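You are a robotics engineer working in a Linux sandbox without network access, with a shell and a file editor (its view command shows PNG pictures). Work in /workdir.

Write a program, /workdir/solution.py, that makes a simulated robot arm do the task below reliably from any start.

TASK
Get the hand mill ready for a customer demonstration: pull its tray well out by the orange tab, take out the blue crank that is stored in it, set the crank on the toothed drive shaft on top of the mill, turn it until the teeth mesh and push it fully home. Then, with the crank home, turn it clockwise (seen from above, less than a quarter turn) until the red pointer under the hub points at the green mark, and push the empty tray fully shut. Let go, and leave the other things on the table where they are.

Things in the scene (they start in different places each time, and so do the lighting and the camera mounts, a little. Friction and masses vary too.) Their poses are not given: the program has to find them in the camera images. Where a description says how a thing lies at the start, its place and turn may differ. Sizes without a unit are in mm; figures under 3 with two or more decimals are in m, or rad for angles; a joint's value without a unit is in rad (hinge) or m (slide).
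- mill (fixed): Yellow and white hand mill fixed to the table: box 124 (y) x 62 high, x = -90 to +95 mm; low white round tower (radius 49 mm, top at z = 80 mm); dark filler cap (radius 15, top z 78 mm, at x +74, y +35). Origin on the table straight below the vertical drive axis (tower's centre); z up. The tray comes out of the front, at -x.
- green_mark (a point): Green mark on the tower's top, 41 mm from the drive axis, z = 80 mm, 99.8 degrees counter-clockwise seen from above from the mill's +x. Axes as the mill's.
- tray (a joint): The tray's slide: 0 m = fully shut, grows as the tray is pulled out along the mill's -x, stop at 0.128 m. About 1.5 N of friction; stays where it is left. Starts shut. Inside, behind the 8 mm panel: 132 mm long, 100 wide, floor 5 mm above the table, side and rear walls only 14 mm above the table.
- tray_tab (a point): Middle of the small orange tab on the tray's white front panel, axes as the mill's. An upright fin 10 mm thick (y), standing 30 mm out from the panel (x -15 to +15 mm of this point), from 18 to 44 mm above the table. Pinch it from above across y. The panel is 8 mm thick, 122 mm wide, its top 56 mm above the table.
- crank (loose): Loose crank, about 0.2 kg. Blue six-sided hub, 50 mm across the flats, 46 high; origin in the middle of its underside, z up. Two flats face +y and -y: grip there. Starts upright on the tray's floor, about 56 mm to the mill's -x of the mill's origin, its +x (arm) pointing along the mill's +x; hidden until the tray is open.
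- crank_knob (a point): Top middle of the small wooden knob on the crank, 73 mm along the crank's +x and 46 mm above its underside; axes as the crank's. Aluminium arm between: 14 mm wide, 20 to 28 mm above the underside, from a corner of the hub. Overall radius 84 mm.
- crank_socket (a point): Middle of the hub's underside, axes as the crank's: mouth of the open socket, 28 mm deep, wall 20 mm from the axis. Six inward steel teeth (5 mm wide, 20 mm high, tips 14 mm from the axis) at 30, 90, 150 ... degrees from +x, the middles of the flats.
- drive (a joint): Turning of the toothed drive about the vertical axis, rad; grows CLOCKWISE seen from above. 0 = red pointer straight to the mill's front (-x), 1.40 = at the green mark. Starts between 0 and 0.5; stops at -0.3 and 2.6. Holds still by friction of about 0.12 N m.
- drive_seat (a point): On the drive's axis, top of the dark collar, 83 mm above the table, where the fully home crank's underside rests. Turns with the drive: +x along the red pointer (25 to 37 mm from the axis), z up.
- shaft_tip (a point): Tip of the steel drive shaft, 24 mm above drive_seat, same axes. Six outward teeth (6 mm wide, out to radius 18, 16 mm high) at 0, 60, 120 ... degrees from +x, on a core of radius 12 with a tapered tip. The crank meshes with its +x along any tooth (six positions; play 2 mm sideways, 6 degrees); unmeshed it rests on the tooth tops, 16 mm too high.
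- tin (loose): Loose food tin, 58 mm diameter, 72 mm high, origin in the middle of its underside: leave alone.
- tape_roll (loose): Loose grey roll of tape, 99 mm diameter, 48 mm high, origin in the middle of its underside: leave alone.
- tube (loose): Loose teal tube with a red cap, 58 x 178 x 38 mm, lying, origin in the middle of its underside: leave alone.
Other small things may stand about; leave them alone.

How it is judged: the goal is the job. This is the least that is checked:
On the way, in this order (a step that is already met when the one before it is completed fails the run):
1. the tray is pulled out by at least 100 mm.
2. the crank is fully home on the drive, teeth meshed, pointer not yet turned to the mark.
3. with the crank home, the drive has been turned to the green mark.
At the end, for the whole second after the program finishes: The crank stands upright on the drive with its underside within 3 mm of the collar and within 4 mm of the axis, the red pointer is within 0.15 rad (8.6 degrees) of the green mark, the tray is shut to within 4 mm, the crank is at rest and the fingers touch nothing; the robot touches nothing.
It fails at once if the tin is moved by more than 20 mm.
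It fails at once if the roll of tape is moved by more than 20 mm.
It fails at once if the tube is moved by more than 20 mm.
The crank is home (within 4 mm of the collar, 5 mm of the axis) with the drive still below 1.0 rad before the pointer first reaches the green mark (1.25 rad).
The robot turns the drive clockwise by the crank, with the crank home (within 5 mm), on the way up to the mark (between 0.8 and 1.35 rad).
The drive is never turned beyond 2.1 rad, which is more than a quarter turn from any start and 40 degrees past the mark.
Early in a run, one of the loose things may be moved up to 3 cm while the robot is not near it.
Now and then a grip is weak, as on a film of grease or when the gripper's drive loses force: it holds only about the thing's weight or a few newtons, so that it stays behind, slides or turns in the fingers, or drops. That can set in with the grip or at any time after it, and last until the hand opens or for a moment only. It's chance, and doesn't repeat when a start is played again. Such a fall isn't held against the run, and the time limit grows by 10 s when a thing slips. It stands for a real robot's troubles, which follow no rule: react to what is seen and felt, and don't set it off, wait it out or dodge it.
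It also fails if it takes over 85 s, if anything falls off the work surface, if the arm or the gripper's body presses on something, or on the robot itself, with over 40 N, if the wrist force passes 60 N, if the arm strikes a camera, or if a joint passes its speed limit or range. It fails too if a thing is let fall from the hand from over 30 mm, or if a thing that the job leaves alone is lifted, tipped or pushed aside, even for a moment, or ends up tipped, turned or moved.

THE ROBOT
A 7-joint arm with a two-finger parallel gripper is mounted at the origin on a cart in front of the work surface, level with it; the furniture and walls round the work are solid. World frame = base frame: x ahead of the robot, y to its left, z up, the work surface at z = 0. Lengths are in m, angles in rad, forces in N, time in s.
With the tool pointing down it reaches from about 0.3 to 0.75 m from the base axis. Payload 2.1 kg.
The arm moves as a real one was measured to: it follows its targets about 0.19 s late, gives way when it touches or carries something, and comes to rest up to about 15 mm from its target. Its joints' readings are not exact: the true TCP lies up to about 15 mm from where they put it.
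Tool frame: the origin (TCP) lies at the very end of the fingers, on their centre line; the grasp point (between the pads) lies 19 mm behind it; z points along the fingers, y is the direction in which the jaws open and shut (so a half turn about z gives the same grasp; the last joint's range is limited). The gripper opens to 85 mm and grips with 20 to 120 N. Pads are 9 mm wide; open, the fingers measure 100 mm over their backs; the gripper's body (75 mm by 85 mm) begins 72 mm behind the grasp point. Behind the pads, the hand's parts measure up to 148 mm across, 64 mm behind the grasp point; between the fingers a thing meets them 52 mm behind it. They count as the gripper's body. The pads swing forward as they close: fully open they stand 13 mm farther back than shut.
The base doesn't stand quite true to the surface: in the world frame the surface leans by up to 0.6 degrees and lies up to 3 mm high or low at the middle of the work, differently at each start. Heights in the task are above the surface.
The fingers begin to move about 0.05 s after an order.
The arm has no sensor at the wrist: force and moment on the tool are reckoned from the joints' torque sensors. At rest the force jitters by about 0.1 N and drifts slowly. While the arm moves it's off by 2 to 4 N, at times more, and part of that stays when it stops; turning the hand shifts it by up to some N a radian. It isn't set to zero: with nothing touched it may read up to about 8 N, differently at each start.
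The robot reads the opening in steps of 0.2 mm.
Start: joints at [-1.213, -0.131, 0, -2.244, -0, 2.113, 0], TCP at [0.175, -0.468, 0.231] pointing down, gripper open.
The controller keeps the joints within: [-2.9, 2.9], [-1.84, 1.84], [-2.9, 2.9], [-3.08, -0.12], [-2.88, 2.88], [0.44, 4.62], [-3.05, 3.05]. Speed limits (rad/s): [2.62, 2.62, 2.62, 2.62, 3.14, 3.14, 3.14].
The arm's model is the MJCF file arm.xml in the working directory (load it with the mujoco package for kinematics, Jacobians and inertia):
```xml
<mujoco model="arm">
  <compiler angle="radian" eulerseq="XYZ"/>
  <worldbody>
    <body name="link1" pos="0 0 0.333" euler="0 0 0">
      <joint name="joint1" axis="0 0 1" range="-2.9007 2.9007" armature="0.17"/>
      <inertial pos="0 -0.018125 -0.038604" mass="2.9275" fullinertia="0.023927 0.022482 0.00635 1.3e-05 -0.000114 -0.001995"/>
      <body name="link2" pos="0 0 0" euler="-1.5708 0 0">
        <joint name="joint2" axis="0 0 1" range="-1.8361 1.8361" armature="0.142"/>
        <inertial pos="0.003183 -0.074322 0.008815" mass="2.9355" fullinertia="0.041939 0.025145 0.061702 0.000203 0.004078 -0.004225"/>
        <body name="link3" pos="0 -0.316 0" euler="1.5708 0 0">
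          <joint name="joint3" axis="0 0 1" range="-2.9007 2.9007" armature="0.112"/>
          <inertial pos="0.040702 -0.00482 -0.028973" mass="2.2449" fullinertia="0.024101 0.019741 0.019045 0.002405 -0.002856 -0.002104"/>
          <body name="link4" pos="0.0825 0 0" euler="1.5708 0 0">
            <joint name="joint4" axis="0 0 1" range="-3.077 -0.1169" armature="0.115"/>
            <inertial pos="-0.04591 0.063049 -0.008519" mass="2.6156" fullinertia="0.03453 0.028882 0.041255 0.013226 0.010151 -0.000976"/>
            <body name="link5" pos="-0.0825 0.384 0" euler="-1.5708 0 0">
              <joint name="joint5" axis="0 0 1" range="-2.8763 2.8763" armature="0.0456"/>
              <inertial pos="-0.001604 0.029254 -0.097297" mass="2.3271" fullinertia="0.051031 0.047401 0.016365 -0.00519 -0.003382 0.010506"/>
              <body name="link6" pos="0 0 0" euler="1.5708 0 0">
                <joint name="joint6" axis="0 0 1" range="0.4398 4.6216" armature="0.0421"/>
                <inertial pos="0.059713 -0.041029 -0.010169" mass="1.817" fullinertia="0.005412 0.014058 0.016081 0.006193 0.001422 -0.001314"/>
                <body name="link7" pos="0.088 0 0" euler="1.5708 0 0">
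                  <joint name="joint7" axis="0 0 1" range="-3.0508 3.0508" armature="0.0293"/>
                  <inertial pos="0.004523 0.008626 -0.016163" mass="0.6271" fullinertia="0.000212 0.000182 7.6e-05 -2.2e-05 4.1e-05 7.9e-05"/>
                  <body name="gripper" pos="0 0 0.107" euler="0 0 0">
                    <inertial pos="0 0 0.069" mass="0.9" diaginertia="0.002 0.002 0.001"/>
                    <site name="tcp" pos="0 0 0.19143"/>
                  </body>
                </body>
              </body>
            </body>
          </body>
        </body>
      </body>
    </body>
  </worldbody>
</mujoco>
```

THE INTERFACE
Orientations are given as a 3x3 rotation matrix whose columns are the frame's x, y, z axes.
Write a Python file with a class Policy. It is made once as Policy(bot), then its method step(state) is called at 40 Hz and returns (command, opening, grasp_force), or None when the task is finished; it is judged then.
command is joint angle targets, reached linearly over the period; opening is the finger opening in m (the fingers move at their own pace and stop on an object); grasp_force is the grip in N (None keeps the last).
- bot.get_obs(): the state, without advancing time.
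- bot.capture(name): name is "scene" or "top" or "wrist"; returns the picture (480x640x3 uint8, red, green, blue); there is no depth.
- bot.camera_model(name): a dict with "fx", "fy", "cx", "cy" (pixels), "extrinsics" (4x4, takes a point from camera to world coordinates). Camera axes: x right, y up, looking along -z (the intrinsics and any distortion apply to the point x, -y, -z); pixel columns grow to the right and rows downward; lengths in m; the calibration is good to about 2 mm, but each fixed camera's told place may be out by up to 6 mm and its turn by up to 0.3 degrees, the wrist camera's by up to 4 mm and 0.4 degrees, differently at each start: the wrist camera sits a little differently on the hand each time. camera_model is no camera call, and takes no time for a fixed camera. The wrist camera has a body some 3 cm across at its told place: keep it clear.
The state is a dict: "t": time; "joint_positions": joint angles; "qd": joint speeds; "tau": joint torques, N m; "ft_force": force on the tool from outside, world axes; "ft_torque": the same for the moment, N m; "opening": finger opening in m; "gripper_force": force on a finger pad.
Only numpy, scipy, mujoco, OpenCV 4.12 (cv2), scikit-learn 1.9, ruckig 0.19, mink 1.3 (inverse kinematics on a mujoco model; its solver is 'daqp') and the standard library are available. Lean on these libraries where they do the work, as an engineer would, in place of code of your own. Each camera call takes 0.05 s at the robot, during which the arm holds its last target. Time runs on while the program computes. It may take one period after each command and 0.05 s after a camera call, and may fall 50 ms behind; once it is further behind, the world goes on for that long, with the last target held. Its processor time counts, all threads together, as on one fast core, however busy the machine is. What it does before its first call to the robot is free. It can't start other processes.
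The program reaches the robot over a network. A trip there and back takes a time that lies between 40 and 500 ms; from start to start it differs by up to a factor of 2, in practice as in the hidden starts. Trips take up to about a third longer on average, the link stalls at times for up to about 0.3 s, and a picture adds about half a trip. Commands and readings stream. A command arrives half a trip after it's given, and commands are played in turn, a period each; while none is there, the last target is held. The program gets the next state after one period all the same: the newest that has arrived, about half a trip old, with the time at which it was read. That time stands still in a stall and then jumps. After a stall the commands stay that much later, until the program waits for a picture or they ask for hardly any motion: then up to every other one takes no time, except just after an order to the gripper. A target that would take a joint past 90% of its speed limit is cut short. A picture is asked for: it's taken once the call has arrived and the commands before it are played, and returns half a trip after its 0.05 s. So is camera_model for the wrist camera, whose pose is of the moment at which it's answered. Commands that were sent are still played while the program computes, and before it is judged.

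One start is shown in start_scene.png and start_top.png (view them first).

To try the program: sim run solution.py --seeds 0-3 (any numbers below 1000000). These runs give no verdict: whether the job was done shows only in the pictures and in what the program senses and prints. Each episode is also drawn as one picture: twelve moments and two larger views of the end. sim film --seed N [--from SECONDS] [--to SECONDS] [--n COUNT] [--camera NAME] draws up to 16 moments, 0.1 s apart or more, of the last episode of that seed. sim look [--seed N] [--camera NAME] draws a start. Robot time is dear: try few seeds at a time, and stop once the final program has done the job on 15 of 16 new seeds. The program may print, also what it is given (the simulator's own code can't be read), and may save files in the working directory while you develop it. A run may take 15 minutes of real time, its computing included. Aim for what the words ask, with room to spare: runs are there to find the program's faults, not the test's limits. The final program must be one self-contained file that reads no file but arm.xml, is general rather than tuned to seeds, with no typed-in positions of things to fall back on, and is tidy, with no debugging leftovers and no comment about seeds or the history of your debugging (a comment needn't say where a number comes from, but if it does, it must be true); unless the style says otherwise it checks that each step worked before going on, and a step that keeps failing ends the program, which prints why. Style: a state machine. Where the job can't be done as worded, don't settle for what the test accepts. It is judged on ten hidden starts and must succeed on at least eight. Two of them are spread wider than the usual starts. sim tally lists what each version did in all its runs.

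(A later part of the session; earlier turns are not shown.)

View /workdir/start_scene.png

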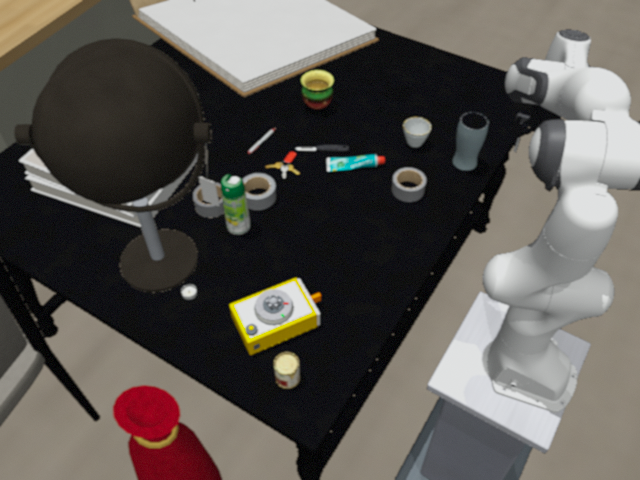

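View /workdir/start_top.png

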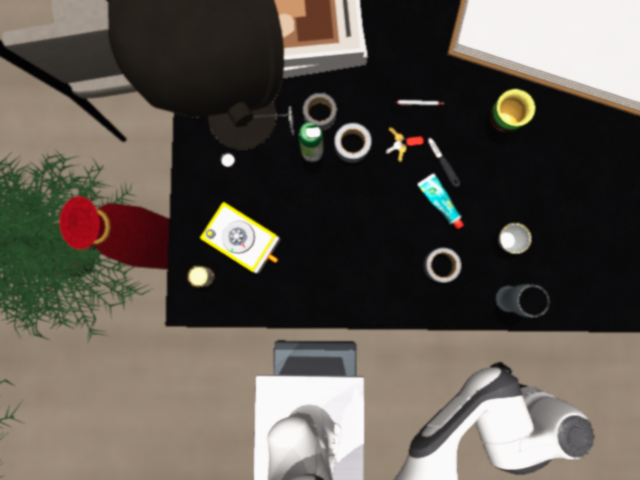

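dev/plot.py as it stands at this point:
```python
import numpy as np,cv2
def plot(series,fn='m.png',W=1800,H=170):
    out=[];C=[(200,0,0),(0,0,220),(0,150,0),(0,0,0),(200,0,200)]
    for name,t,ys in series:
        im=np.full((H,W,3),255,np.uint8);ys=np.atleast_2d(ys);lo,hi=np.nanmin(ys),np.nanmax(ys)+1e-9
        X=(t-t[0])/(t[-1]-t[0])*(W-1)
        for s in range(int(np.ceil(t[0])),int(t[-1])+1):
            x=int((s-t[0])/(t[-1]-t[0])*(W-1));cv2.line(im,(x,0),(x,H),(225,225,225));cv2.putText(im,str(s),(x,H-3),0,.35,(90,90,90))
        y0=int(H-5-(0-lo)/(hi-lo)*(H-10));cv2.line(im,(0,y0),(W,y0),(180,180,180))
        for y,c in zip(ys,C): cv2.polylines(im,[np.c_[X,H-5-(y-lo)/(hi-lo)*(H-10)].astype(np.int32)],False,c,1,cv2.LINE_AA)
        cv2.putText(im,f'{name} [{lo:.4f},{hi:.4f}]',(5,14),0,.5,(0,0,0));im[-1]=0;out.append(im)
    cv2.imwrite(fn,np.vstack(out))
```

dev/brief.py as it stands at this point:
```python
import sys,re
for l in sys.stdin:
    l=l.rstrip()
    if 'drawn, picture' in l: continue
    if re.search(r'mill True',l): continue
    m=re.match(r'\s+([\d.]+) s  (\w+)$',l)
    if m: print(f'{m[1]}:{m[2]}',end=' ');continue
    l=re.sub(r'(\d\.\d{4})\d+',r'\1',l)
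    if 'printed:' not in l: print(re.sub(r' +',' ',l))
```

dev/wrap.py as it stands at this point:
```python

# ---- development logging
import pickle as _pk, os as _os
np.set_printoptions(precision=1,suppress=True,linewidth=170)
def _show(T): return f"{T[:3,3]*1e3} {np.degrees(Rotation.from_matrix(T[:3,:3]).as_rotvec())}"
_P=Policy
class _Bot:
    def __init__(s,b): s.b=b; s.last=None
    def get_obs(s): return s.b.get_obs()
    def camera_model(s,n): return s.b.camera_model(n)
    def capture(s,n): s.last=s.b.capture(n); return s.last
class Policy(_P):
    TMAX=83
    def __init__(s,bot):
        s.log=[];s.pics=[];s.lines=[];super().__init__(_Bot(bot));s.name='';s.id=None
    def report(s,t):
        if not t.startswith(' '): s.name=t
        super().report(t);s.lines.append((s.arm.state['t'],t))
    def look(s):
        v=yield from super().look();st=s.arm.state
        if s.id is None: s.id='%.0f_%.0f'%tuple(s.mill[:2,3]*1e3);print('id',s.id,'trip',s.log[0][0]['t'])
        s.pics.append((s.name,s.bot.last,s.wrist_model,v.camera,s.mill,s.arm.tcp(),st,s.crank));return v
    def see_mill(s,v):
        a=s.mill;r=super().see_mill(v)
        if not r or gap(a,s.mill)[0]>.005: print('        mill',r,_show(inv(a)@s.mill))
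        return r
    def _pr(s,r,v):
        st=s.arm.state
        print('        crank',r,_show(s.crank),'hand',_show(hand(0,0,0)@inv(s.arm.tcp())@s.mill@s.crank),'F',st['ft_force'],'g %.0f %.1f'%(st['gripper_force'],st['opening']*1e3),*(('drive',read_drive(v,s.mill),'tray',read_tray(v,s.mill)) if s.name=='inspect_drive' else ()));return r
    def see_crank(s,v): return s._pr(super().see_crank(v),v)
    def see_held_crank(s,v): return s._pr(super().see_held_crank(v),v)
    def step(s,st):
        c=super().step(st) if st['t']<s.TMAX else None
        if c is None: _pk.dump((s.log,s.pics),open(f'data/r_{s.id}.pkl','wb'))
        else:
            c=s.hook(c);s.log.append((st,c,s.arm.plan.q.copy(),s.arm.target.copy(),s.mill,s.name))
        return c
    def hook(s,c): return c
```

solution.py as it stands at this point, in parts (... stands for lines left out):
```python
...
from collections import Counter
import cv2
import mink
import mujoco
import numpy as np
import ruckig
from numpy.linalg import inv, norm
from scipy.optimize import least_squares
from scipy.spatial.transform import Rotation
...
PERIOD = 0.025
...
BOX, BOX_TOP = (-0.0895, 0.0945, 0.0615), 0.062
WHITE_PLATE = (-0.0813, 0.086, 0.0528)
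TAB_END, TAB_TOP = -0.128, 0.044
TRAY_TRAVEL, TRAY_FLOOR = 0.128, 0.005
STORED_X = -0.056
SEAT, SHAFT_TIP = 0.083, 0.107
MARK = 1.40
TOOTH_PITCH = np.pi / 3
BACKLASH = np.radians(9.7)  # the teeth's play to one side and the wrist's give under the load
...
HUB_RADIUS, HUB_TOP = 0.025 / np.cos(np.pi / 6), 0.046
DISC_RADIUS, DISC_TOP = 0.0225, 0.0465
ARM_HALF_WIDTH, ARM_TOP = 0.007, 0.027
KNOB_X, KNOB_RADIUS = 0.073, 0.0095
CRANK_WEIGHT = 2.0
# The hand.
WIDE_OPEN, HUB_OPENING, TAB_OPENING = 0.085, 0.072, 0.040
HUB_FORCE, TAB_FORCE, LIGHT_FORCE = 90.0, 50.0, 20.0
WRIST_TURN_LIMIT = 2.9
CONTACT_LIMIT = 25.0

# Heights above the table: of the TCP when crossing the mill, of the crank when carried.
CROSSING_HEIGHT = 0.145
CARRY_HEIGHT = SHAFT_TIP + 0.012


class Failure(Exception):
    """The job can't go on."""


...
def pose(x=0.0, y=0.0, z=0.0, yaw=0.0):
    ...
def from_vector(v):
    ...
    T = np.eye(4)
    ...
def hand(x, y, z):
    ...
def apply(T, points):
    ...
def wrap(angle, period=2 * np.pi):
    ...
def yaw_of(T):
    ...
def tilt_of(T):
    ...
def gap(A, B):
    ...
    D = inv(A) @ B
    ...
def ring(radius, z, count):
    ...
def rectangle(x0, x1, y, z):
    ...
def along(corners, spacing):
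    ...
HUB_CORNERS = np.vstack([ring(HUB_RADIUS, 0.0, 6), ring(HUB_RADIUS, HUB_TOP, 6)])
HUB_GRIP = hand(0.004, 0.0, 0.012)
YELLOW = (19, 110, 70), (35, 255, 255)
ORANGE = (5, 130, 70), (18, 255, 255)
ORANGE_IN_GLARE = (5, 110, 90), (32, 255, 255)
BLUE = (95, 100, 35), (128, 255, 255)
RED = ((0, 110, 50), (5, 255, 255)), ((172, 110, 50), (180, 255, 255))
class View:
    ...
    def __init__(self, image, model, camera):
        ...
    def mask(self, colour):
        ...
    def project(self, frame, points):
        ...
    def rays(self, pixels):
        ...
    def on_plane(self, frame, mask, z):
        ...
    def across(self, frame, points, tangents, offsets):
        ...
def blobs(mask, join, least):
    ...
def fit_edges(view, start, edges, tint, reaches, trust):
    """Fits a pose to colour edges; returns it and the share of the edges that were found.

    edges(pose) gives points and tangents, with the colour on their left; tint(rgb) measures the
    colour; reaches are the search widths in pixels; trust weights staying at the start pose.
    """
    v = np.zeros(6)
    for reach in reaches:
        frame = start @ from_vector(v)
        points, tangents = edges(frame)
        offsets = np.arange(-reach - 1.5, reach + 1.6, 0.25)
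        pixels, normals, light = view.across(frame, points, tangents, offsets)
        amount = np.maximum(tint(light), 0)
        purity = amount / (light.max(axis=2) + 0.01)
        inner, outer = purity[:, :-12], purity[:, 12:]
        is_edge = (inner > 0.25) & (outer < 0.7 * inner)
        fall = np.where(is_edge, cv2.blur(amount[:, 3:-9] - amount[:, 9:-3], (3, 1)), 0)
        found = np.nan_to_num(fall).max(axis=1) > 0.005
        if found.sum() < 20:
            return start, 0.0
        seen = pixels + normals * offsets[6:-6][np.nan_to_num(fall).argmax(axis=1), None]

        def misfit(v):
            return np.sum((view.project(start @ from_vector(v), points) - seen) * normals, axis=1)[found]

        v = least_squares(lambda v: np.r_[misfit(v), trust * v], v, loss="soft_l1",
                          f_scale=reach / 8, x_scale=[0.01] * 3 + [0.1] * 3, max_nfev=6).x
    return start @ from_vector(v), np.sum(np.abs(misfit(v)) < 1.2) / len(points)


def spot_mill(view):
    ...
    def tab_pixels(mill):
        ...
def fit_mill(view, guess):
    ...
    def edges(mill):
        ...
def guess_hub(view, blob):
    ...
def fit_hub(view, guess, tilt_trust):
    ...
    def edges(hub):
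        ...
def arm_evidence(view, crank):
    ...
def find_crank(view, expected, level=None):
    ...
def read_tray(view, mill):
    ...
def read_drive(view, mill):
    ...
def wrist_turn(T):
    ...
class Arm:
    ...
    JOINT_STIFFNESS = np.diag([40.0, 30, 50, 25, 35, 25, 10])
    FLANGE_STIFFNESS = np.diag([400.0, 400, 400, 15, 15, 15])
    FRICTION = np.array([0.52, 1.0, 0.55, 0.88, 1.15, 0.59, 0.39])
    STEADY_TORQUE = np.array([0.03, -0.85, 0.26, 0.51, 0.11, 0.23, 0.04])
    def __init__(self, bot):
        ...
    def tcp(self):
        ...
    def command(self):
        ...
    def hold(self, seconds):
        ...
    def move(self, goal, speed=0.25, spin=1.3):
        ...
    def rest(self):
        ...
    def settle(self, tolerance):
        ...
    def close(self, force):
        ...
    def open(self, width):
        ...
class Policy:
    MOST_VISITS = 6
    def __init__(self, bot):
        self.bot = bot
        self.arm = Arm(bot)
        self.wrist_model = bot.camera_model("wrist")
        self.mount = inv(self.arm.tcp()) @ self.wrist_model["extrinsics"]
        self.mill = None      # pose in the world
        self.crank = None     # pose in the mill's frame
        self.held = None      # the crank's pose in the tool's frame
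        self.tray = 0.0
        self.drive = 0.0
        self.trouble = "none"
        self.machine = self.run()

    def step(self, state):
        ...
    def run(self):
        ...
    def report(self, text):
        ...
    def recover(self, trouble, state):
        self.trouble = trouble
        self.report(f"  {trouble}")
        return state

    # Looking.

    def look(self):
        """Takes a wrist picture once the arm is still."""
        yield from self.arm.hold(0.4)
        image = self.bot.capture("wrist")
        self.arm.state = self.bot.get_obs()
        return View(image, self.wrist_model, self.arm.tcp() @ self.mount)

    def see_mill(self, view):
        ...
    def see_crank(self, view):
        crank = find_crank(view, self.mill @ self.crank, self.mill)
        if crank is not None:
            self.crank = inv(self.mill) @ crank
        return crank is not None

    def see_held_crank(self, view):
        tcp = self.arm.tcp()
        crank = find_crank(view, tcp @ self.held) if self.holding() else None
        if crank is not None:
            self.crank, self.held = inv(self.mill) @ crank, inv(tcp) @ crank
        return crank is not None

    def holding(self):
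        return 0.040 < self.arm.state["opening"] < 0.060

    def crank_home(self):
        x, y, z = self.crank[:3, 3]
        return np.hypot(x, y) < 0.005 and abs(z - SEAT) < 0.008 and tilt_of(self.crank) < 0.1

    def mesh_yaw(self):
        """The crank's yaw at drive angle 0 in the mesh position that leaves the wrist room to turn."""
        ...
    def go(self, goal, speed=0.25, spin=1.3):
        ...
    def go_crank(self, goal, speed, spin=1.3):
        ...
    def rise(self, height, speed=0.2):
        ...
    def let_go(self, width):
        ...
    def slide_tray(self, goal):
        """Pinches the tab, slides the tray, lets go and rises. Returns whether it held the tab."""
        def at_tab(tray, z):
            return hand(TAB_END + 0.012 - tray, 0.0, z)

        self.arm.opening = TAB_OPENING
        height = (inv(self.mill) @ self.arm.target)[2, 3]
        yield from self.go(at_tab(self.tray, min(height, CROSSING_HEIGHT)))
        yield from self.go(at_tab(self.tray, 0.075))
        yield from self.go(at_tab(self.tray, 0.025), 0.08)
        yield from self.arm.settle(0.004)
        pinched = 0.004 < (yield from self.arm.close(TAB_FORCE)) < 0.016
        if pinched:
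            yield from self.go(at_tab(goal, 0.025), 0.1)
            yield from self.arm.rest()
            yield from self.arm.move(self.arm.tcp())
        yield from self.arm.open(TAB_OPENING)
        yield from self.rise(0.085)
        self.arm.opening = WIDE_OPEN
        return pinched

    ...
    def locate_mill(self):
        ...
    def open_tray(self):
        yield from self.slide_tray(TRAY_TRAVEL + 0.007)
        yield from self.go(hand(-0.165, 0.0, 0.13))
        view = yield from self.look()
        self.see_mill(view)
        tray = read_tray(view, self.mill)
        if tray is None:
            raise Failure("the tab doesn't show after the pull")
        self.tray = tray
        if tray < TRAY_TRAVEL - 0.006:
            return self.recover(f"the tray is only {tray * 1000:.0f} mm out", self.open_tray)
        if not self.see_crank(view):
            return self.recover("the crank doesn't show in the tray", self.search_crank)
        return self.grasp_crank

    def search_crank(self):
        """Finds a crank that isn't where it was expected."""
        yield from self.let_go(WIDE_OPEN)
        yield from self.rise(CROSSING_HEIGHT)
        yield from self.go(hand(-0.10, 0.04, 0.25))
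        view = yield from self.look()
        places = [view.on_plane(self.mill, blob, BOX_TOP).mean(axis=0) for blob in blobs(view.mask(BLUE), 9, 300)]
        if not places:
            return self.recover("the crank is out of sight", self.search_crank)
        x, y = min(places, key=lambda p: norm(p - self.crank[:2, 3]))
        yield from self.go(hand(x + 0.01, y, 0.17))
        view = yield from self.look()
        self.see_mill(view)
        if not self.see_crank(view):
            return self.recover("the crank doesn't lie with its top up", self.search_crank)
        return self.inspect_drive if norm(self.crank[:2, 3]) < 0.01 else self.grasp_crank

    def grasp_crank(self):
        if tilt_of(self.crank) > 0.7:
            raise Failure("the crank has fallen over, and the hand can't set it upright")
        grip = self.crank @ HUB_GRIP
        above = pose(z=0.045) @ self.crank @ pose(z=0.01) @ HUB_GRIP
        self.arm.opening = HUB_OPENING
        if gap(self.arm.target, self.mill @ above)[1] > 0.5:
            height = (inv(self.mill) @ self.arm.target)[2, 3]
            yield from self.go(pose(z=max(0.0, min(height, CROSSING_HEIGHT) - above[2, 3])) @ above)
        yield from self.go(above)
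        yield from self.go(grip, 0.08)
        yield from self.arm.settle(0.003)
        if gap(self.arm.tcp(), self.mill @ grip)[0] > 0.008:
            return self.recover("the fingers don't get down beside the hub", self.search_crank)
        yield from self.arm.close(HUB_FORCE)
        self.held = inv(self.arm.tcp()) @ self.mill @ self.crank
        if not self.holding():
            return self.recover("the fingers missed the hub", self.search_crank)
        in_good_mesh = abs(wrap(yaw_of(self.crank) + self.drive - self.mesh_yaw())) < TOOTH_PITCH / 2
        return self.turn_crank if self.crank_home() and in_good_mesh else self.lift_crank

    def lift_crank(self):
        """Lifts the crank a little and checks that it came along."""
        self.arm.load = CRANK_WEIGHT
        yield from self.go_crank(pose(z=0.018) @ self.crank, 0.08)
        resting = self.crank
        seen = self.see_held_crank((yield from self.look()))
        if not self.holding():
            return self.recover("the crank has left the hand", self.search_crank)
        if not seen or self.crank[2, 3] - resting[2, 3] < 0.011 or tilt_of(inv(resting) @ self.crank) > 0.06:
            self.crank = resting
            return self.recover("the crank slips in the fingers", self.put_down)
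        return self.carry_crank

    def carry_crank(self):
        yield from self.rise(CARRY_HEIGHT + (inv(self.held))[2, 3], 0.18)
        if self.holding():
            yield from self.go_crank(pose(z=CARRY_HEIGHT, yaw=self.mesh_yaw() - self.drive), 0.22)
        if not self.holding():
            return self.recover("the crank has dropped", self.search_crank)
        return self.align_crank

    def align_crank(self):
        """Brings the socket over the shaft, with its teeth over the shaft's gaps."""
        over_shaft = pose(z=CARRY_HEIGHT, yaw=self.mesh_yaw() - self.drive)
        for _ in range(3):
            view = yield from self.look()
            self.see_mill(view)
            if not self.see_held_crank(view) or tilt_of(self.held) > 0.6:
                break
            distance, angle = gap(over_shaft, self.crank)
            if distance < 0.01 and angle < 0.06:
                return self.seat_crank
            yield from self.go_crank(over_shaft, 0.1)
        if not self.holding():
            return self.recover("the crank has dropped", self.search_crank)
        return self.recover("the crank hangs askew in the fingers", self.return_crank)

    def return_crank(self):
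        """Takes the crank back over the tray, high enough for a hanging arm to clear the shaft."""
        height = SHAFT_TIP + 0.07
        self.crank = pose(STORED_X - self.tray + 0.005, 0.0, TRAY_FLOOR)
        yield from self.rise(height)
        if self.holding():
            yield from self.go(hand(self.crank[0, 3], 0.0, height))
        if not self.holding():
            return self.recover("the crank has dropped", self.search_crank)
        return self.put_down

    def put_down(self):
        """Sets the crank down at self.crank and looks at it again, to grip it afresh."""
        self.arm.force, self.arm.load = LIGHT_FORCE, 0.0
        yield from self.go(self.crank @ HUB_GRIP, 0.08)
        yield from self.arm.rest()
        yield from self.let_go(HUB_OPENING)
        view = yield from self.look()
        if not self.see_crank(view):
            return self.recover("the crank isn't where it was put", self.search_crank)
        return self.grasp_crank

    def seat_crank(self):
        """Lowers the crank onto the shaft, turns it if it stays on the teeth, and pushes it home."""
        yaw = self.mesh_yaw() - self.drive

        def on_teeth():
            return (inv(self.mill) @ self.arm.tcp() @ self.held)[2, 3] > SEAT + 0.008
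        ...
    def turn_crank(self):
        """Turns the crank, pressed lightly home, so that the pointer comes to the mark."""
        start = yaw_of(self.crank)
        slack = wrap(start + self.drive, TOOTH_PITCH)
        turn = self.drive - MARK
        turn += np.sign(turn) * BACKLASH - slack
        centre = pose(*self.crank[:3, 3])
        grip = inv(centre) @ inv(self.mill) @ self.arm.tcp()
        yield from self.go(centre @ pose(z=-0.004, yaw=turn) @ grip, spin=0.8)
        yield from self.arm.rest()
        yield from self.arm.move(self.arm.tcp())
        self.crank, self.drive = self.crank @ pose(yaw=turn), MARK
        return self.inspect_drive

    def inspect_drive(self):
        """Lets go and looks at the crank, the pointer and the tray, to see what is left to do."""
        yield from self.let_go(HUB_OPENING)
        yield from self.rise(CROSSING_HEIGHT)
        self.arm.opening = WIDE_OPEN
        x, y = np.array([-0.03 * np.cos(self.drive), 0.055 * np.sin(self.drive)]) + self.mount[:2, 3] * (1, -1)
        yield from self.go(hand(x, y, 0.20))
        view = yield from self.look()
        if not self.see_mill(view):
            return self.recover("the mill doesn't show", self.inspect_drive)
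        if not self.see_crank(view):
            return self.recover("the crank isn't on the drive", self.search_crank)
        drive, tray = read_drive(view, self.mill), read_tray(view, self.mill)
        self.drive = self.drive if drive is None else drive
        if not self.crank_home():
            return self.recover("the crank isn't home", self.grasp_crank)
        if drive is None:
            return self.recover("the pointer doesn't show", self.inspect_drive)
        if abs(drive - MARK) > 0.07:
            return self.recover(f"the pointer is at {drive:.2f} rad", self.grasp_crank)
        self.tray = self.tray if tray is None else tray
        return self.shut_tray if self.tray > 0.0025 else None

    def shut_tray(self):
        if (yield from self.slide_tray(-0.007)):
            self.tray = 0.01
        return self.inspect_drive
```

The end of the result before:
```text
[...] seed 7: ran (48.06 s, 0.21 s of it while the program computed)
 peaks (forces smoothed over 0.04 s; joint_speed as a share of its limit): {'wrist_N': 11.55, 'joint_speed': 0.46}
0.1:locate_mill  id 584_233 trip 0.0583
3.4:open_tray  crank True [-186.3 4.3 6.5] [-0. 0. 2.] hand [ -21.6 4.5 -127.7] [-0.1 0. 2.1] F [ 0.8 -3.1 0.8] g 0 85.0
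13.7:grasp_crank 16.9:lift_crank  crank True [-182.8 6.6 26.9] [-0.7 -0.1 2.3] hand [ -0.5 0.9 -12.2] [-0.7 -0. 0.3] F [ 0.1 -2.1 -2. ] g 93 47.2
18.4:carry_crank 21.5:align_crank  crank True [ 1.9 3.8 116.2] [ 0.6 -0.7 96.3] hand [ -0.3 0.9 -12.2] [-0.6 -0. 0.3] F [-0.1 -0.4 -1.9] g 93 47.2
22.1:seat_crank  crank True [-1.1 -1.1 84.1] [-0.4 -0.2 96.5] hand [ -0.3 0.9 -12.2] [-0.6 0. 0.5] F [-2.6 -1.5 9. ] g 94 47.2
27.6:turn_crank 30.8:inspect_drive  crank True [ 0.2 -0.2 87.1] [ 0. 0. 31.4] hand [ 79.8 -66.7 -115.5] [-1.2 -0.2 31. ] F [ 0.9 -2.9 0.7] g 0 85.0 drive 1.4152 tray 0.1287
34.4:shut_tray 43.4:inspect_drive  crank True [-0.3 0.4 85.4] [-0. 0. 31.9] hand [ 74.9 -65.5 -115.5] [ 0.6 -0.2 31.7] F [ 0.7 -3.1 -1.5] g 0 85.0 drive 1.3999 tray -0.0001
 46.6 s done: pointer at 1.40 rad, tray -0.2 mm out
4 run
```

```bash
cd /workdir; cat > dev/ov.py <<'E'
import sys,pickle,glob;sys.path.insert(0,'.')
import solution as S
from solution import *
def draw(p,c,k=4,half=80):
    v=View(p[1],p[2],p[3]);im=cv2.resize(p[1][...,::-1],None,fx=k,fy=k,interpolation=cv2.INTER_CUBIC)
    if c is None: return cv2.resize(im,(2*half*k,2*half*k))
    f=lambda P:((v.project(c,P)+.5)*k).astype(np.int32)
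    for P in (HUB_CORNERS[:6],HUB_CORNERS[6:],ring(KNOB_RADIUS,HUB_TOP,12)+(KNOB_X,0,0)): cv2.polylines(im,[f(P)],True,(0,255,0),1)
    u=f(np.array([[0,0,.03]]))[0];return cv2.getRectSubPix(im,(2*half*k,2*half*k),(float(u[0]),float(u[1])))
if __name__=='__main__':
  fe=S.fit_edges
  def fe2(*a):
    r=fe(*a);print('  share',round(r[1],2),end='');return r
  S.fit_edges=fe2
  I=[]
  for f in ('672_145','616_-22','673_122'):
    pics=pickle.load(open(f'data/r_{f}.pkl','rb'))[1];p=[p for p in pics if p[0]=='inspect_drive'][0]
    v=View(p[1],p[2],p[3]);m=fit_mill(v,p[4]);c=find_crank(v,m@p[7],m);print(np.degrees(tilt_of(inv(m)@c)))
    I.append(np.vstack([draw(p,c),cv2.resize(p[1][...,::-1],(640,480))]))
  cv2.imwrite('m.png',np.hstack(I))
E
python dev/ov.py
```

View /workdir/m.png

```text
  share 0.83  share 0.97  share 0.789.96615630216436
  share 0.83  share 0.98  share 0.754.969134892284325
  share 0.73  share 0.94  share 0.82.3854691824835514
```

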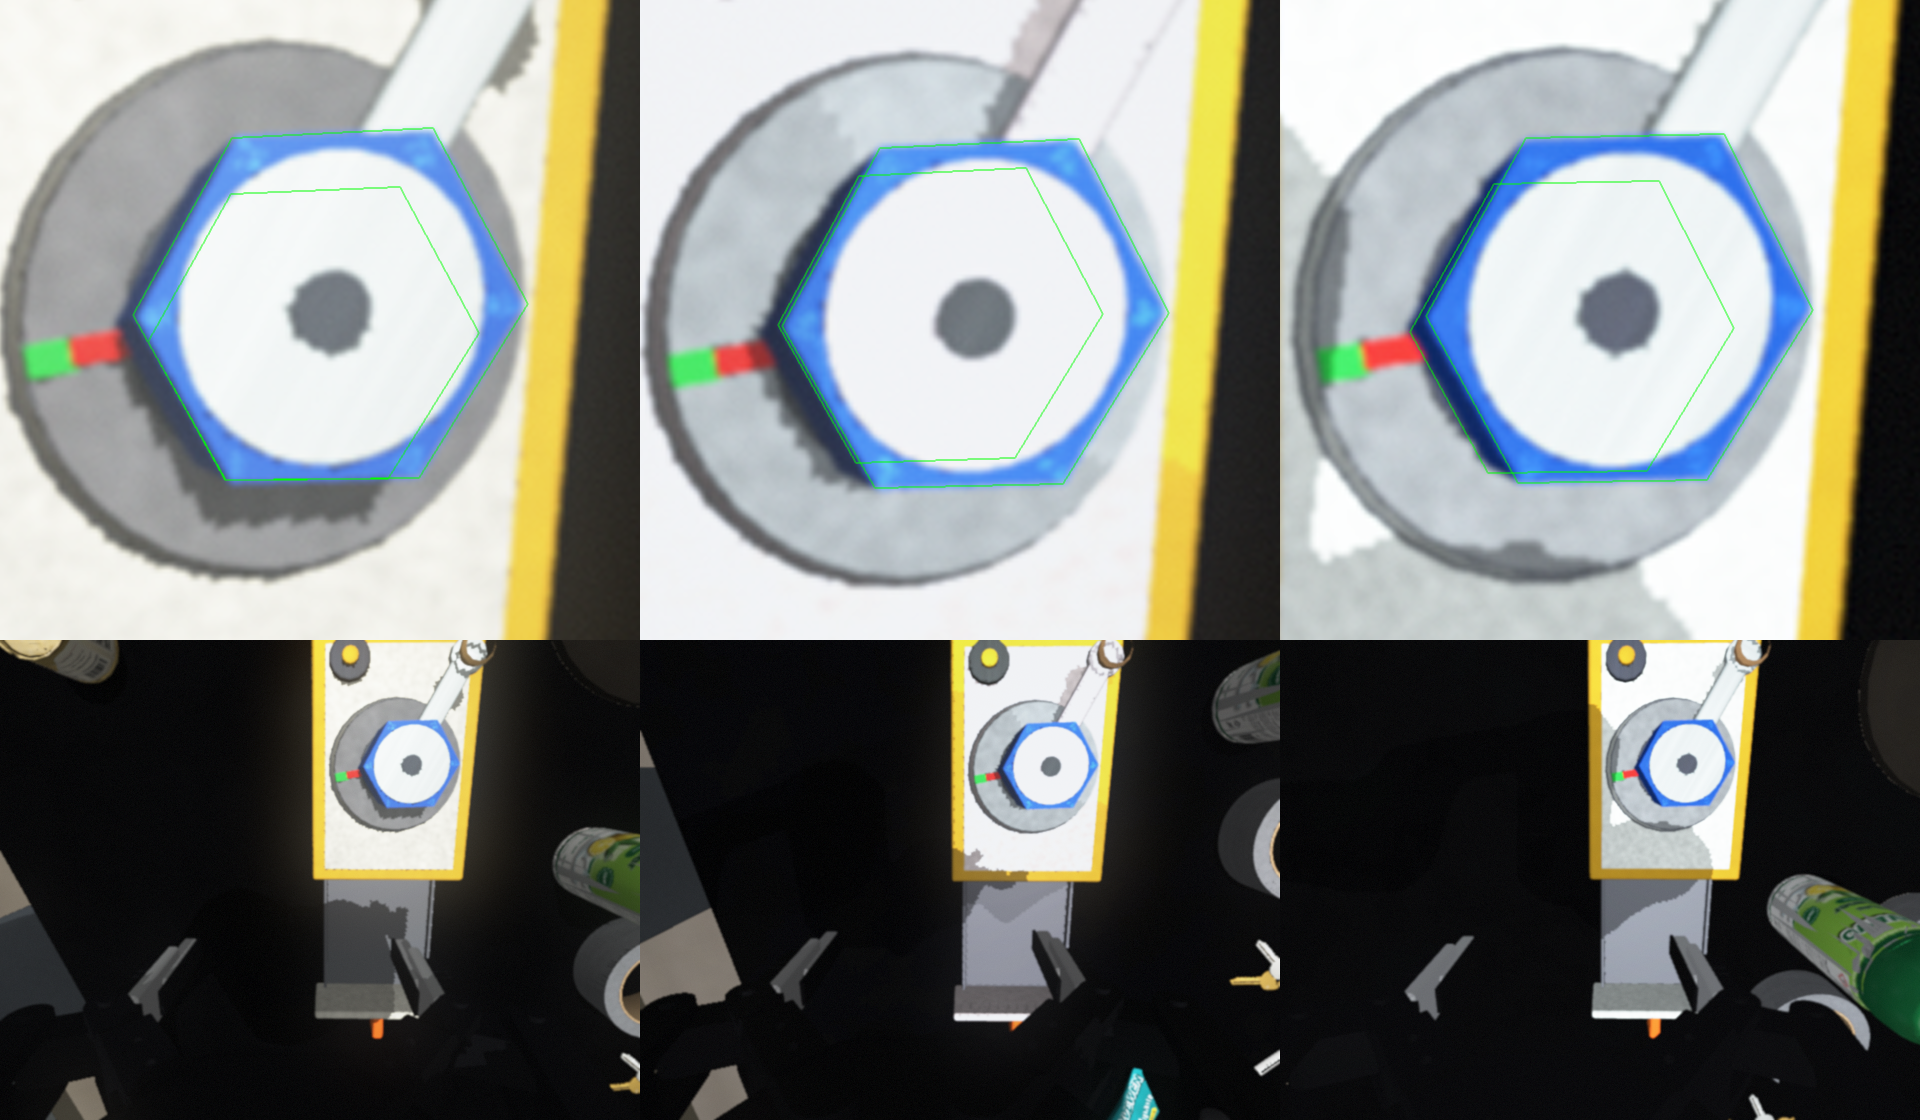

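```bash
cd /workdir; cat > dev/t3.py <<'E'
import sys,pickle,glob,inspect;sys.path.insert(0,'.');sys.path.insert(0,'dev')
import solution as S
from solution import *
from plot import plot
np.set_printoptions(precision=2,suppress=True,linewidth=170)
log,pics=pickle.load(open('data/r_673_122.pkl','rb'));t=np.array([l[0]['t'] for l in log])
plot([('g',t,[l[0]['gripper_force'] for l in log]),('op',t,[l[0]['opening'] for l in log]),('F',t,np.array([l[0]['ft_force'] for l in log]).T),('z',t,[l[3][2,3] for l in log])],H=220)
P=[]
for f in sorted(glob.glob('data/r_*')):
    pics=pickle.load(open(f,'rb'))[1];P+=[(p,View(p[1],p[2],p[3]),pics[min(i+1,len(pics)-1)][4]) for i,p in enumerate(pics) if p[0] in('inspect_drive','open_tray','seat_crank')]
src=inspect.getsource(S.fit_edges)
for a,b in (("0.7 * inner","0.7 * inner"),("0.7 * inner","0.5 * inner"),("0.7 * inner","0.35 * inner"),("cv2.blur(amount[:, 3:-9] - amount[:, 9:-3], (3, 1))","cv2.blur(purity[:, 3:-9] - purity[:, 9:-3], (3, 1))"),("(outer < 0.7 * inner)","(outer < 0.3) & (outer<.7*inner)")):
    R={}
    for p,v,M in P:
        exec(src.replace(a,b),S.__dict__);sh=[];fe=S.fit_edges
        def fe2(*a):
            r=fe(*a);sh.append(r[1]);return r
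        S.fit_edges=fe2
        c=find_crank(v,M@p[7]);
        if c is None: print('none');continue
        c=inv(M)@c;R.setdefault(p[0],[]).append([np.degrees(tilt_of(c)),(c@pose(z=HUB_TOP))[2,3]*1e3-46,sh[0]])
    print(b)
    for k,v in R.items(): print('  ',k,len(v),np.mean(v,0),np.min(v,0),np.max(v,0))
E
python dev/t3.py
```

View /workdir/m.png

```text
0.7 * inner
   open_tray 12 [0.59 8.57 0.93] [0.21 6.54 0.91] [ 1.19 10.82  0.96]
   seat_crank 12 [ 0.45 84.6   0.86] [ 0.3  83.77  0.83] [ 0.62 86.58  0.88]
   inspect_drive 30 [ 2.12 85.87  0.87] [ 0.18 83.91  0.77] [ 9.97 87.67  1.  ]
0.5 * inner
   open_tray 12 [0.58 8.62 0.94] [0.12 6.54 0.91] [ 1.12 10.81  0.96]
   seat_crank 12 [ 0.46 84.66  0.86] [ 0.3  83.86  0.83] [ 0.64 86.67  0.88]
   inspect_drive 30 [ 1.24 86.12  0.86] [ 0.2  84.37  0.78] [ 3.55 87.69  0.94]
0.35 * inner
   open_tray 12 [0.58 8.68 0.95] [0.11 6.59 0.9 ] [ 1.2  10.73  0.96]
   seat_crank 12 [ 0.45 84.7   0.87] [ 0.27 83.87  0.84] [ 0.62 86.71  0.9 ]
   inspect_drive 30 [ 1.34 86.33  0.89] [ 0.1  84.41  0.81] [ 7.17 88.68  0.98]
cv2.blur(purity[:, 3:-9] - purity[:, 9:-3], (3, 1))
   open_tray 12 [0.82 9.58 0.94] [0.43 7.61 0.87] [ 1.45 11.36  0.96]
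   seat_crank 12 [ 0.46 84.71  0.84] [ 0.22 83.62  0.79] [ 0.66 86.89  0.89]
   inspect_drive 30 [ 1.77 87.18  0.94] [ 0.03 84.31  0.8 ] [ 8.23 91.51  1.  ]
(outer < 0.3) & (outer<.7*inner)
   open_tray 12 [0.59 8.74 0.95] [0.15 6.61 0.91] [ 1.2  10.84  0.96]
   seat_crank 12 [ 0.44 84.71  0.87] [ 0.31 83.87  0.85] [ 0.59 86.74  0.9 ]
   inspect_drive 30 [ 1.37 86.36  0.89] [ 0.11 84.35  0.8 ] [ 7.26 88.69  0.98]
```

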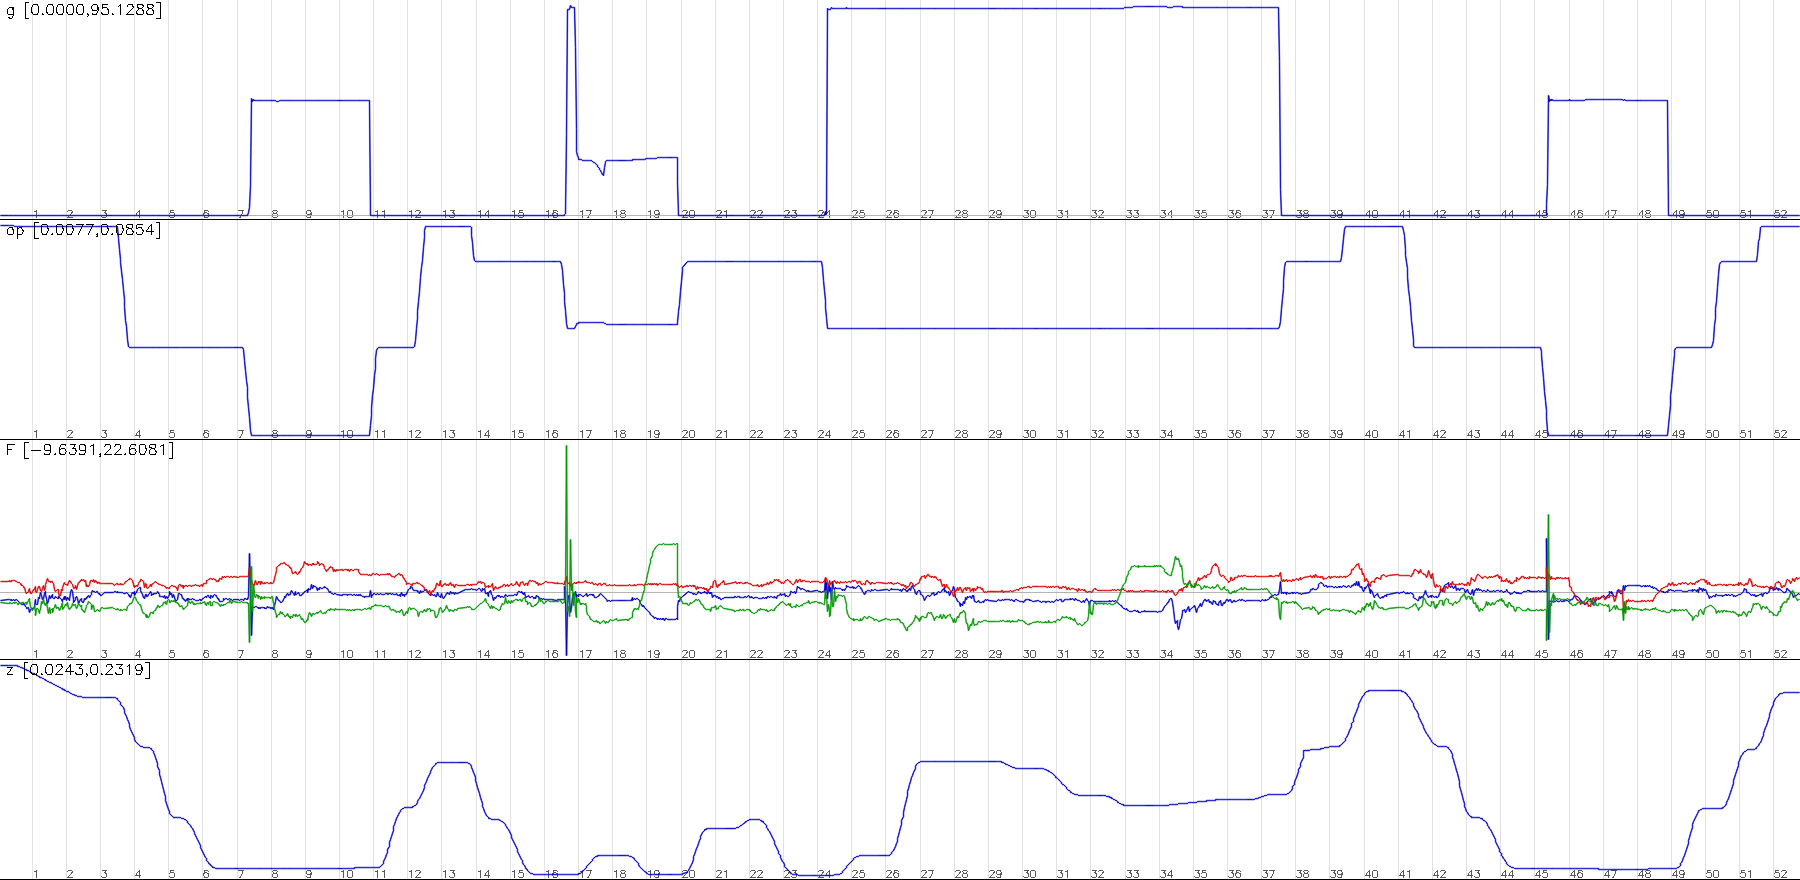

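```bash
cd /workdir; python - <<'E'
s=open('solution.py').read()
def rep(a,b):
    global s
    assert s.count(a)==1,a
    s=s.replace(a,b)
rep("outer < 0.7 * inner","outer < 0.5 * inner")
rep("CROSSING_HEIGHT = 0.145","CROSSING_HEIGHT = 0.14")
rep("CARRY_HEIGHT = SHAFT_TIP + 0.012","CARRY_HEIGHT = SHAFT_TIP + 0.014\n\n# What counts as done.\nPOINTER_TOLERANCE, SHUT_TOLERANCE = 0.07, 0.0025")
rep('''        x, y, z = self.crank[:3, 3]
        return np.hypot(x, y) < 0.005 and abs(z - SEAT) < 0.008 and tilt_of(self.crank) < 0.1
''','''        """Whether the top of the hub is on the axis and as low as only a meshed crank can have it."""
        x, y, z = apply(self.crank, np.array([0.0, 0.0, HUB_TOP]))
        return np.hypot(x, y) < 0.006 and abs(z - HUB_TOP - SEAT) < 0.008
''')
rep('''            self.crank = inv(self.mill) @ crank
        return crank is not None

    def see_held''','''            self.crank = inv(self.mill) @ crank
            if self.crank_home():
                self.crank = pose(z=SEAT, yaw=yaw_of(self.crank))
        return crank is not None

    def see_held''')
rep('''    def crank_home(self):''','''    def grip_firm(self):
        return self.arm.state["gripper_force"] > HUB_FORCE / 2

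    def crank_home(self):''')
rep('''        height = (inv(self.mill) @ self.arm.target)[2, 3]
        yield from self.go(at_tab(self.tray, min(height, CROSSING_HEIGHT)))
''','')
rep('''        yield from self.rise(0.085)
        self.arm.opening = WIDE_OPEN
        return pinched
''','''        yield from self.rise(CROSSING_HEIGHT)

    def view_tray(self):
        """Looks down on the tray from where its tab shows at any travel, and measures it."""
        self.arm.opening = WIDE_OPEN
        yield from self.go(hand(-0.17, 0.0, CROSSING_HEIGHT))
        view = yield from self.look()
        self.see_mill(view)
        tray = read_tray(view, self.mill)
        if tray is None:
            raise Failure("the tray's tab doesn't show")
        self.tray = tray
        return view
''')
rep("lets go and rises. Returns whether it held the tab.","lets go and rises.")
rep('''        pinched = 0.004 < (yield from self.arm.close(TAB_FORCE)) < 0.016
        if pinched:
''','''        if 0.004 < (yield from self.arm.close(TAB_FORCE)) < 0.016:
''')
rep('''        yield from self.go(hand(-0.165, 0.0, 0.13))
        view = yield from self.look()
        self.see_mill(view)
        tray = read_tray(view, self.mill)
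        if tray is None:
            raise Failure("the tab doesn't show after the pull")
        self.tray = tray
        if tray < TRAY_TRAVEL - 0.006:
            return self.recover(f"the tray is only {tray * 1000:.0f} mm out", self.open_tray)
''','''        view = yield from self.view_tray()
        if self.tray < TRAY_TRAVEL - 0.005:
            return self.recover(f"the tray is only {self.tray * 1000:.0f} mm out", self.open_tray)
''')
rep('''        self.held = inv(self.arm.tcp()) @ self.mill @ self.crank
        if not self.holding():
            return self.recover("the fingers missed the hub", self.search_crank)
''','''        self.held = inv(self.arm.tcp()) @ self.mill @ self.crank
        if not self.see_held_crank((yield from self.look(0.0))):
            return self.recover("the fingers missed the hub", self.search_crank)
        if not self.grip_firm():
            yield from self.arm.open(HUB_OPENING)
            return self.recover("the grip has lost its force", self.grasp_crank)
''')
rep('''    def look(self):
        """Takes a wrist picture once the arm is still."""
        yield from self.arm.hold(0.4)''','''    def look(self, wait=0.4):
        """Takes a wrist picture once the arm is still."""
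        yield from self.arm.hold(wait)''')
rep('''        resting = self.crank
        seen =''','''        gripped, self.resting = self.held, self.crank
        seen =''')
rep('''        if not seen or self.crank[2, 3] - resting[2, 3] < 0.011 or tilt_of(inv(resting) @ self.crank) > 0.06:
            self.crank = resting
''','''        slide, swing = gap(gripped, self.held)
        if not seen or slide > 0.004 or swing > 0.06:
''')
rep('''        self.held = None      #''','''        self.resting = None   # where to put the crank down, in the mill's frame
        self.held = None      #''')
rep('''        yield from self.rise(CARRY_HEIGHT + (inv(self.held))[2, 3], 0.18)
        if self.holding():
            yield''','''        yield from self.rise(CARRY_HEIGHT + inv(self.held)[2, 3], 0.18)
        if self.holding() and not self.grip_firm():
            return self.recover("the grip has lost its force", self.put_down)
        if self.holding():
            yield''')
rep("self.crank = pose(STORED_X - self.tray + 0.005, 0.0, TRAY_FLOOR)","self.resting = pose(STORED_X - self.tray + 0.005, 0.0, TRAY_FLOOR)")
rep("hand(self.crank[0, 3], 0.0, height)","hand(self.resting[0, 3], 0.0, height)")
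rep('''        """Sets the crank down at self.crank and looks at it again, to grip it afresh."""
''','''        """Sets the crank down and looks at it again, to grip it afresh."""
        self.crank = self.resting
''')
rep('''        return self.turn_crank if self.crank_home() and in_good_mesh else self.lift_crank''','''        return self.turn_crank if self.crank_home() and in_good_mesh else self.lift_crank''')
rep('''        start = yaw_of(self.crank)
        slack = wrap(start + self.drive, TOOTH_PITCH)
        turn = self.drive - MARK
''','''        turn = self.drive - MARK
        if abs(turn) < POINTER_TOLERANCE:
            return self.inspect_drive
        slack = wrap(yaw_of(self.crank) + self.drive, TOOTH_PITCH)
''')
rep("abs(drive - MARK) > 0.07","abs(drive - MARK) > POINTER_TOLERANCE")
rep('''        self.tray = self.tray if tray is None else tray
        return self.shut_tray if self.tray > 0.0025 else None

    def shut_tray(self):
        if (yield from self.slide_tray(-0.007)):
            self.tray = 0.01
''','''        if tray is None or tray > SHUT_TOLERANCE:
            return self.shut_tray
        self.tray = tray
        return None

    def shut_tray(self):
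        yield from self.view_tray()
        yield from self.slide_tray(-0.007)
''')
open('solution.py','w').write(s)
s=open('dev/wrap.py').read()
s=s.replace("def look(s):","def look(s,*a):").replace("super().look()","super().look(*a)")
open('dev/wrap.py','w').write(s)
E
cat > dev/drop.sh <<'E'
#!/bin/bash
# usage: drop.sh seed state delay_steps opening steps
cat solution.py dev/wrap.py > dev/rund.py
cat >> dev/rund.py <<X
    n=0
    def hook(s,c):
        if s.name=='$2' or s.n: s.n+=1
        if s.n==$3: print('   FORCED',s.arm.state['t'],_show(inv(s.mill)@s.arm.tcp()))
        return (c[0],$4,c[2]) if $3<=s.n<$3+$5 else c
X
sim run dev/rund.py --seeds $1 | python dev/brief.py
E
chmod +x dev/drop.sh; dev/drop.sh 8 carry_crank 30 0.056 8;  dev/drop.sh 9 carry_crank 70 0.056 8; dev/drop.sh 10 align_crank 3 0.056 8
```

```text
seed 8: ran (57.68 s, 0.22 s of it while the program computed)
 peaks (forces smoothed over 0.04 s; joint_speed as a share of its limit): {'wrist_N': 29.26, 'joint_speed': 0.41}
0.1:locate_mill  id 464_65 trip 0.0833
3.0:open_tray  crank True [-184.8 -2.6 7.8] [-0. 0. -0.7] hand [ -16.1 1. -133.3] [-0. 0. -1.3] F [-0.1 -0. 1.9] g 0 85.0
12.8:grasp_crank  crank True [-182.5 -1.3 7.4] [-0.5 0.3 -0.6] hand [ -3.4 1.4 -14. ] [-0.3 0.3 0. ] F [-0.7 0.9 4. ] g 94 47.1
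16.4:lift_crank  crank True [-182.6 -2.1 27.6] [-0.6 0.4 -0.7] hand [ -3.4 1.4 -14.1] [-0.3 0.3 -0.1] F [-0.7 1.1 -1.1] g 93 47.1
17.9:carry_crank  FORCED 18.6917 [-179.4 -3.8 57.7] [ 1. 179.9 0. ]
 19.1 s the grip has lost its force
19.1:put_down  crank True [-177.4 -25.6 7.7] [-0. 0. -2.8] hand [ 2.8 -19.8 -59.8] [ 1.2 -0.4 -2.1] F [-1.7 0.1 1.6] g 0 72.0
24.3:grasp_crank  crank True [-177.2 -24.2 7.5] [-0.5 0.3 -2.7] hand [ -4.6 1.4 -14.5] [-0.3 0.3 -0. ] F [-0.5 1. 4.8] g 94 47.1
27.5:lift_crank  crank True [-177.4 -24.8 27.7] [-0.6 0.3 -2.8] hand [ -4.6 1.4 -14.5] [-0.2 0.3 -0.1] F [-1.1 1. -0.1] g 93 47.1
29.1:carry_crank 31.7:align_crank  crank True [ 2. 0.4 120.7] [ 0.1 -0.2 55.6] hand [ -4.8 1.4 -14.7] [-0.2 0.5 -0.3] F [ 2.3 -1.3 -0.8] g 93 47.1
32.3:seat_crank  crank True [-0.4 -1.3 83.6] [-0.1 0. 56.5] hand [ -4.6 1.4 -14.7] [-0.3 0.2 0. ] F [-0.2 -1.6 10.1] g 94 47.1
37.5:turn_crank 41.2:inspect_drive  crank True [ 0. 0. 83.] [ 0. 0. -28.8] hand [ 76.4 -64.1 -120.4] [ -0.5 1. -29. ] F [-0.2 0.9 2. ] g 0 85.0 drive 1.4013 tray 0.1275
44.1:shut_tray 54.1:inspect_drive  crank True [ 0. 0. 83.] [ 0. 0. -28.7] hand [ 76. -67.4 -118.5] [ -0.1 0.1 -28.5] F [-0.4 0.6 1.6] g 0 85.0 drive 1.3993 tray -0.0003
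 56.2 s done: pointer at 1.40 rad, tray -0.3 mm out
1 run
seed 9: ran (44.36 s, 0.07 s of it while the program computed)
 peaks (forces smoothed over 0.04 s; joint_speed as a share of its limit): {'wrist_N': 7.8, 'joint_speed': 0.36}
0.1:locate_mill  id 633_179 trip 0.075
3.4:open_tray  crank True [-185.1 4.6 7. ] [-0. -0. 2.5] hand [ -15.9 7. -133.1] [-0.1 0. 2.5] F [-1.6 -2.5 -1. ] g 0 85.0
13.3:grasp_crank  crank True [-183.3 4.2 6.2] [-0.1 0.2 3.1] hand [ -2.7 -1.4 -13.4] [-0. 0.2 0.6] F [-0.7 -1.6 0.6] g 94 47.1
16.9:lift_crank  crank True [-183.4 4.3 24.3] [-0.1 0.2 3. ] hand [ -2.7 -1.5 -13.4] [-0.1 0.2 0.5] F [-1.3 -1.1 -2.6] g 93 47.1
18.4:carry_crank  FORCED 20.15 [-177.4 5.4 136.9] [ 6.6 -179.9 0.1]
 20.7 s the crank has dropped
20.7:search_crank  crank False [-183.4 4.3 24.3] [-0.1 0.2 3. ] hand [ -65.4 13.1 -143.2] [0.1 0.6 3. ] F [-1.6 -1.9 -1.4] g 0 85.0
 25.9 s the crank doesn't lie with its top up
25.9:search_crank  crank False [-183.4 4.3 24.3] [-0.1 0.2 3. ] hand [ -65. 13.3 -144.2] [0.1 0.2 3. ] F [-1.4 -0.9 -2. ] g 0 85.0
 29.3 s the crank doesn't lie with its top up
29.3:search_crank  crank False [-183.4 4.3 24.3] [-0.1 0.2 3. ] hand [ -65.1 13.5 -144.2] [0.1 0.3 3. ] F [-1.4 -0.7 -1.9] g 0 85.0
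 32.7 s the crank doesn't lie with its top up
32.7:search_crank  crank False [-183.4 4.3 24.3] [-0.1 0.2 3. ] hand [ -65.2 13.3 -144.1] [0.1 0.2 3.1] F [-2.3 -1.1 -1.8] g 0 85.0
 36.1 s the crank doesn't lie with its top up
36.1:search_crank  crank False [-183.4 4.3 24.3] [-0.1 0.2 3. ] hand [ -65.3 11.4 -144.5] [0.1 0.2 3.1] F [-0.4 -0.8 -1.1] g 0 85.0
 39.5 s the crank doesn't lie with its top up
39.5:search_crank  crank False [-183.4 4.3 24.3] [-0.1 0.2 3. ] hand [ -65.5 13.2 -144.6] [0.1 0.2 3. ] F [-1.8 -1.2 -1.5] g 0 85.0
 42.9 s the crank doesn't lie with its top up
 42.9 s giving up: search_crank keeps failing (last trouble: the crank doesn't lie with its top up)
1 run
seed 10: ran (53.7 s, 0.31 s of it while the program computed)
 peaks (forces smoothed over 0.04 s; joint_speed as a share of its limit): {'wrist_N': 10.02, 'joint_speed': 0.5}
0.1:locate_mill  id 576_17 trip 0.075
3.1:open_tray  crank True [-185.6 -4.7 9.1] [-0. 0. 2.8] hand [ -17.1 -3.8 -132.6] [-0.1 0.1 2.6] F [0.9 3. 2.3] g 0 85.0
13.2:grasp_crank  crank True [-183.8 -1.4 6.3] [-0.1 0.1 3. ] hand [ -3.4 2.9 -15.9] [0.1 0.2 0.1] F [1.2 3.7 2.8] g 94 47.1
16.8:lift_crank  crank True [-183.9 -1. 24.5] [-0.1 0.1 2.9] hand [ -3.4 2.9 -16. ] [0.1 0.2 0.1] F [ 1. 3.2 -2.6] g 93 47.1
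18.4:carry_crank 21.0:align_crank  FORCED 21.0417 [ -7.7 4.8 138.4] [-66.5 167. -0.4]
 crank False [-183.9 -1. 24.5] [-0.1 0.1 2.9] hand [-134.7 139.3 -111.3] [ 0.3 0.5 -44.3] F [0.1 2. 1.2] g 0 26.3
 21.7 s the crank has dropped
21.7:search_crank  crank True [ 0. 0. 83.] [ 0. 0. 45.] hand [-15.1 2.5 -86.2] [ 0.1 0.1 44.7] F [1.5 3.2 0.9] g 0 85.0
26.9:inspect_drive  crank True [ 0. 0. 83.] [ 0. 0. 44.8] hand [ 102.2 -21.3 -118.8] [-0.3 0.1 45. ] F [2. 3.9 2.4] g 0 85.0 drive 0.2016 tray 0.1284
 28.8 s the pointer is at 0.20 rad
28.8:grasp_crank  crank True [-0.6 -2.4 83.6] [-0.3 0.1 47.1] hand [ -6.4 3. -13.1] [0.5 0. 2.2] F [0.3 2.2 4.2] g 93 47.4
33.4:turn_crank 36.9:inspect_drive  crank True [ 0. 0. 83.] [ 0. 0. -28.7] hand [ 79.4 -67.5 -119.3] [ -0.5 0.2 -28.7] F [0.5 4. 1.5] g 0 85.0 drive 1.4022 tray 0.1226
40.0:shut_tray 50.1:inspect_drive  crank True [ 0. 0. 83.] [ 0. 0. -28.4] hand [ 76.2 -68.7 -118.1] [ -0.2 -0.1 -28.7] F [1.6 3.2 2.9] g 0 85.0 drive 1.3968 tray 2.9259e-06
 52.2 s done: pointer at 1.40 rad, tray 0.0 mm out
1 run
```

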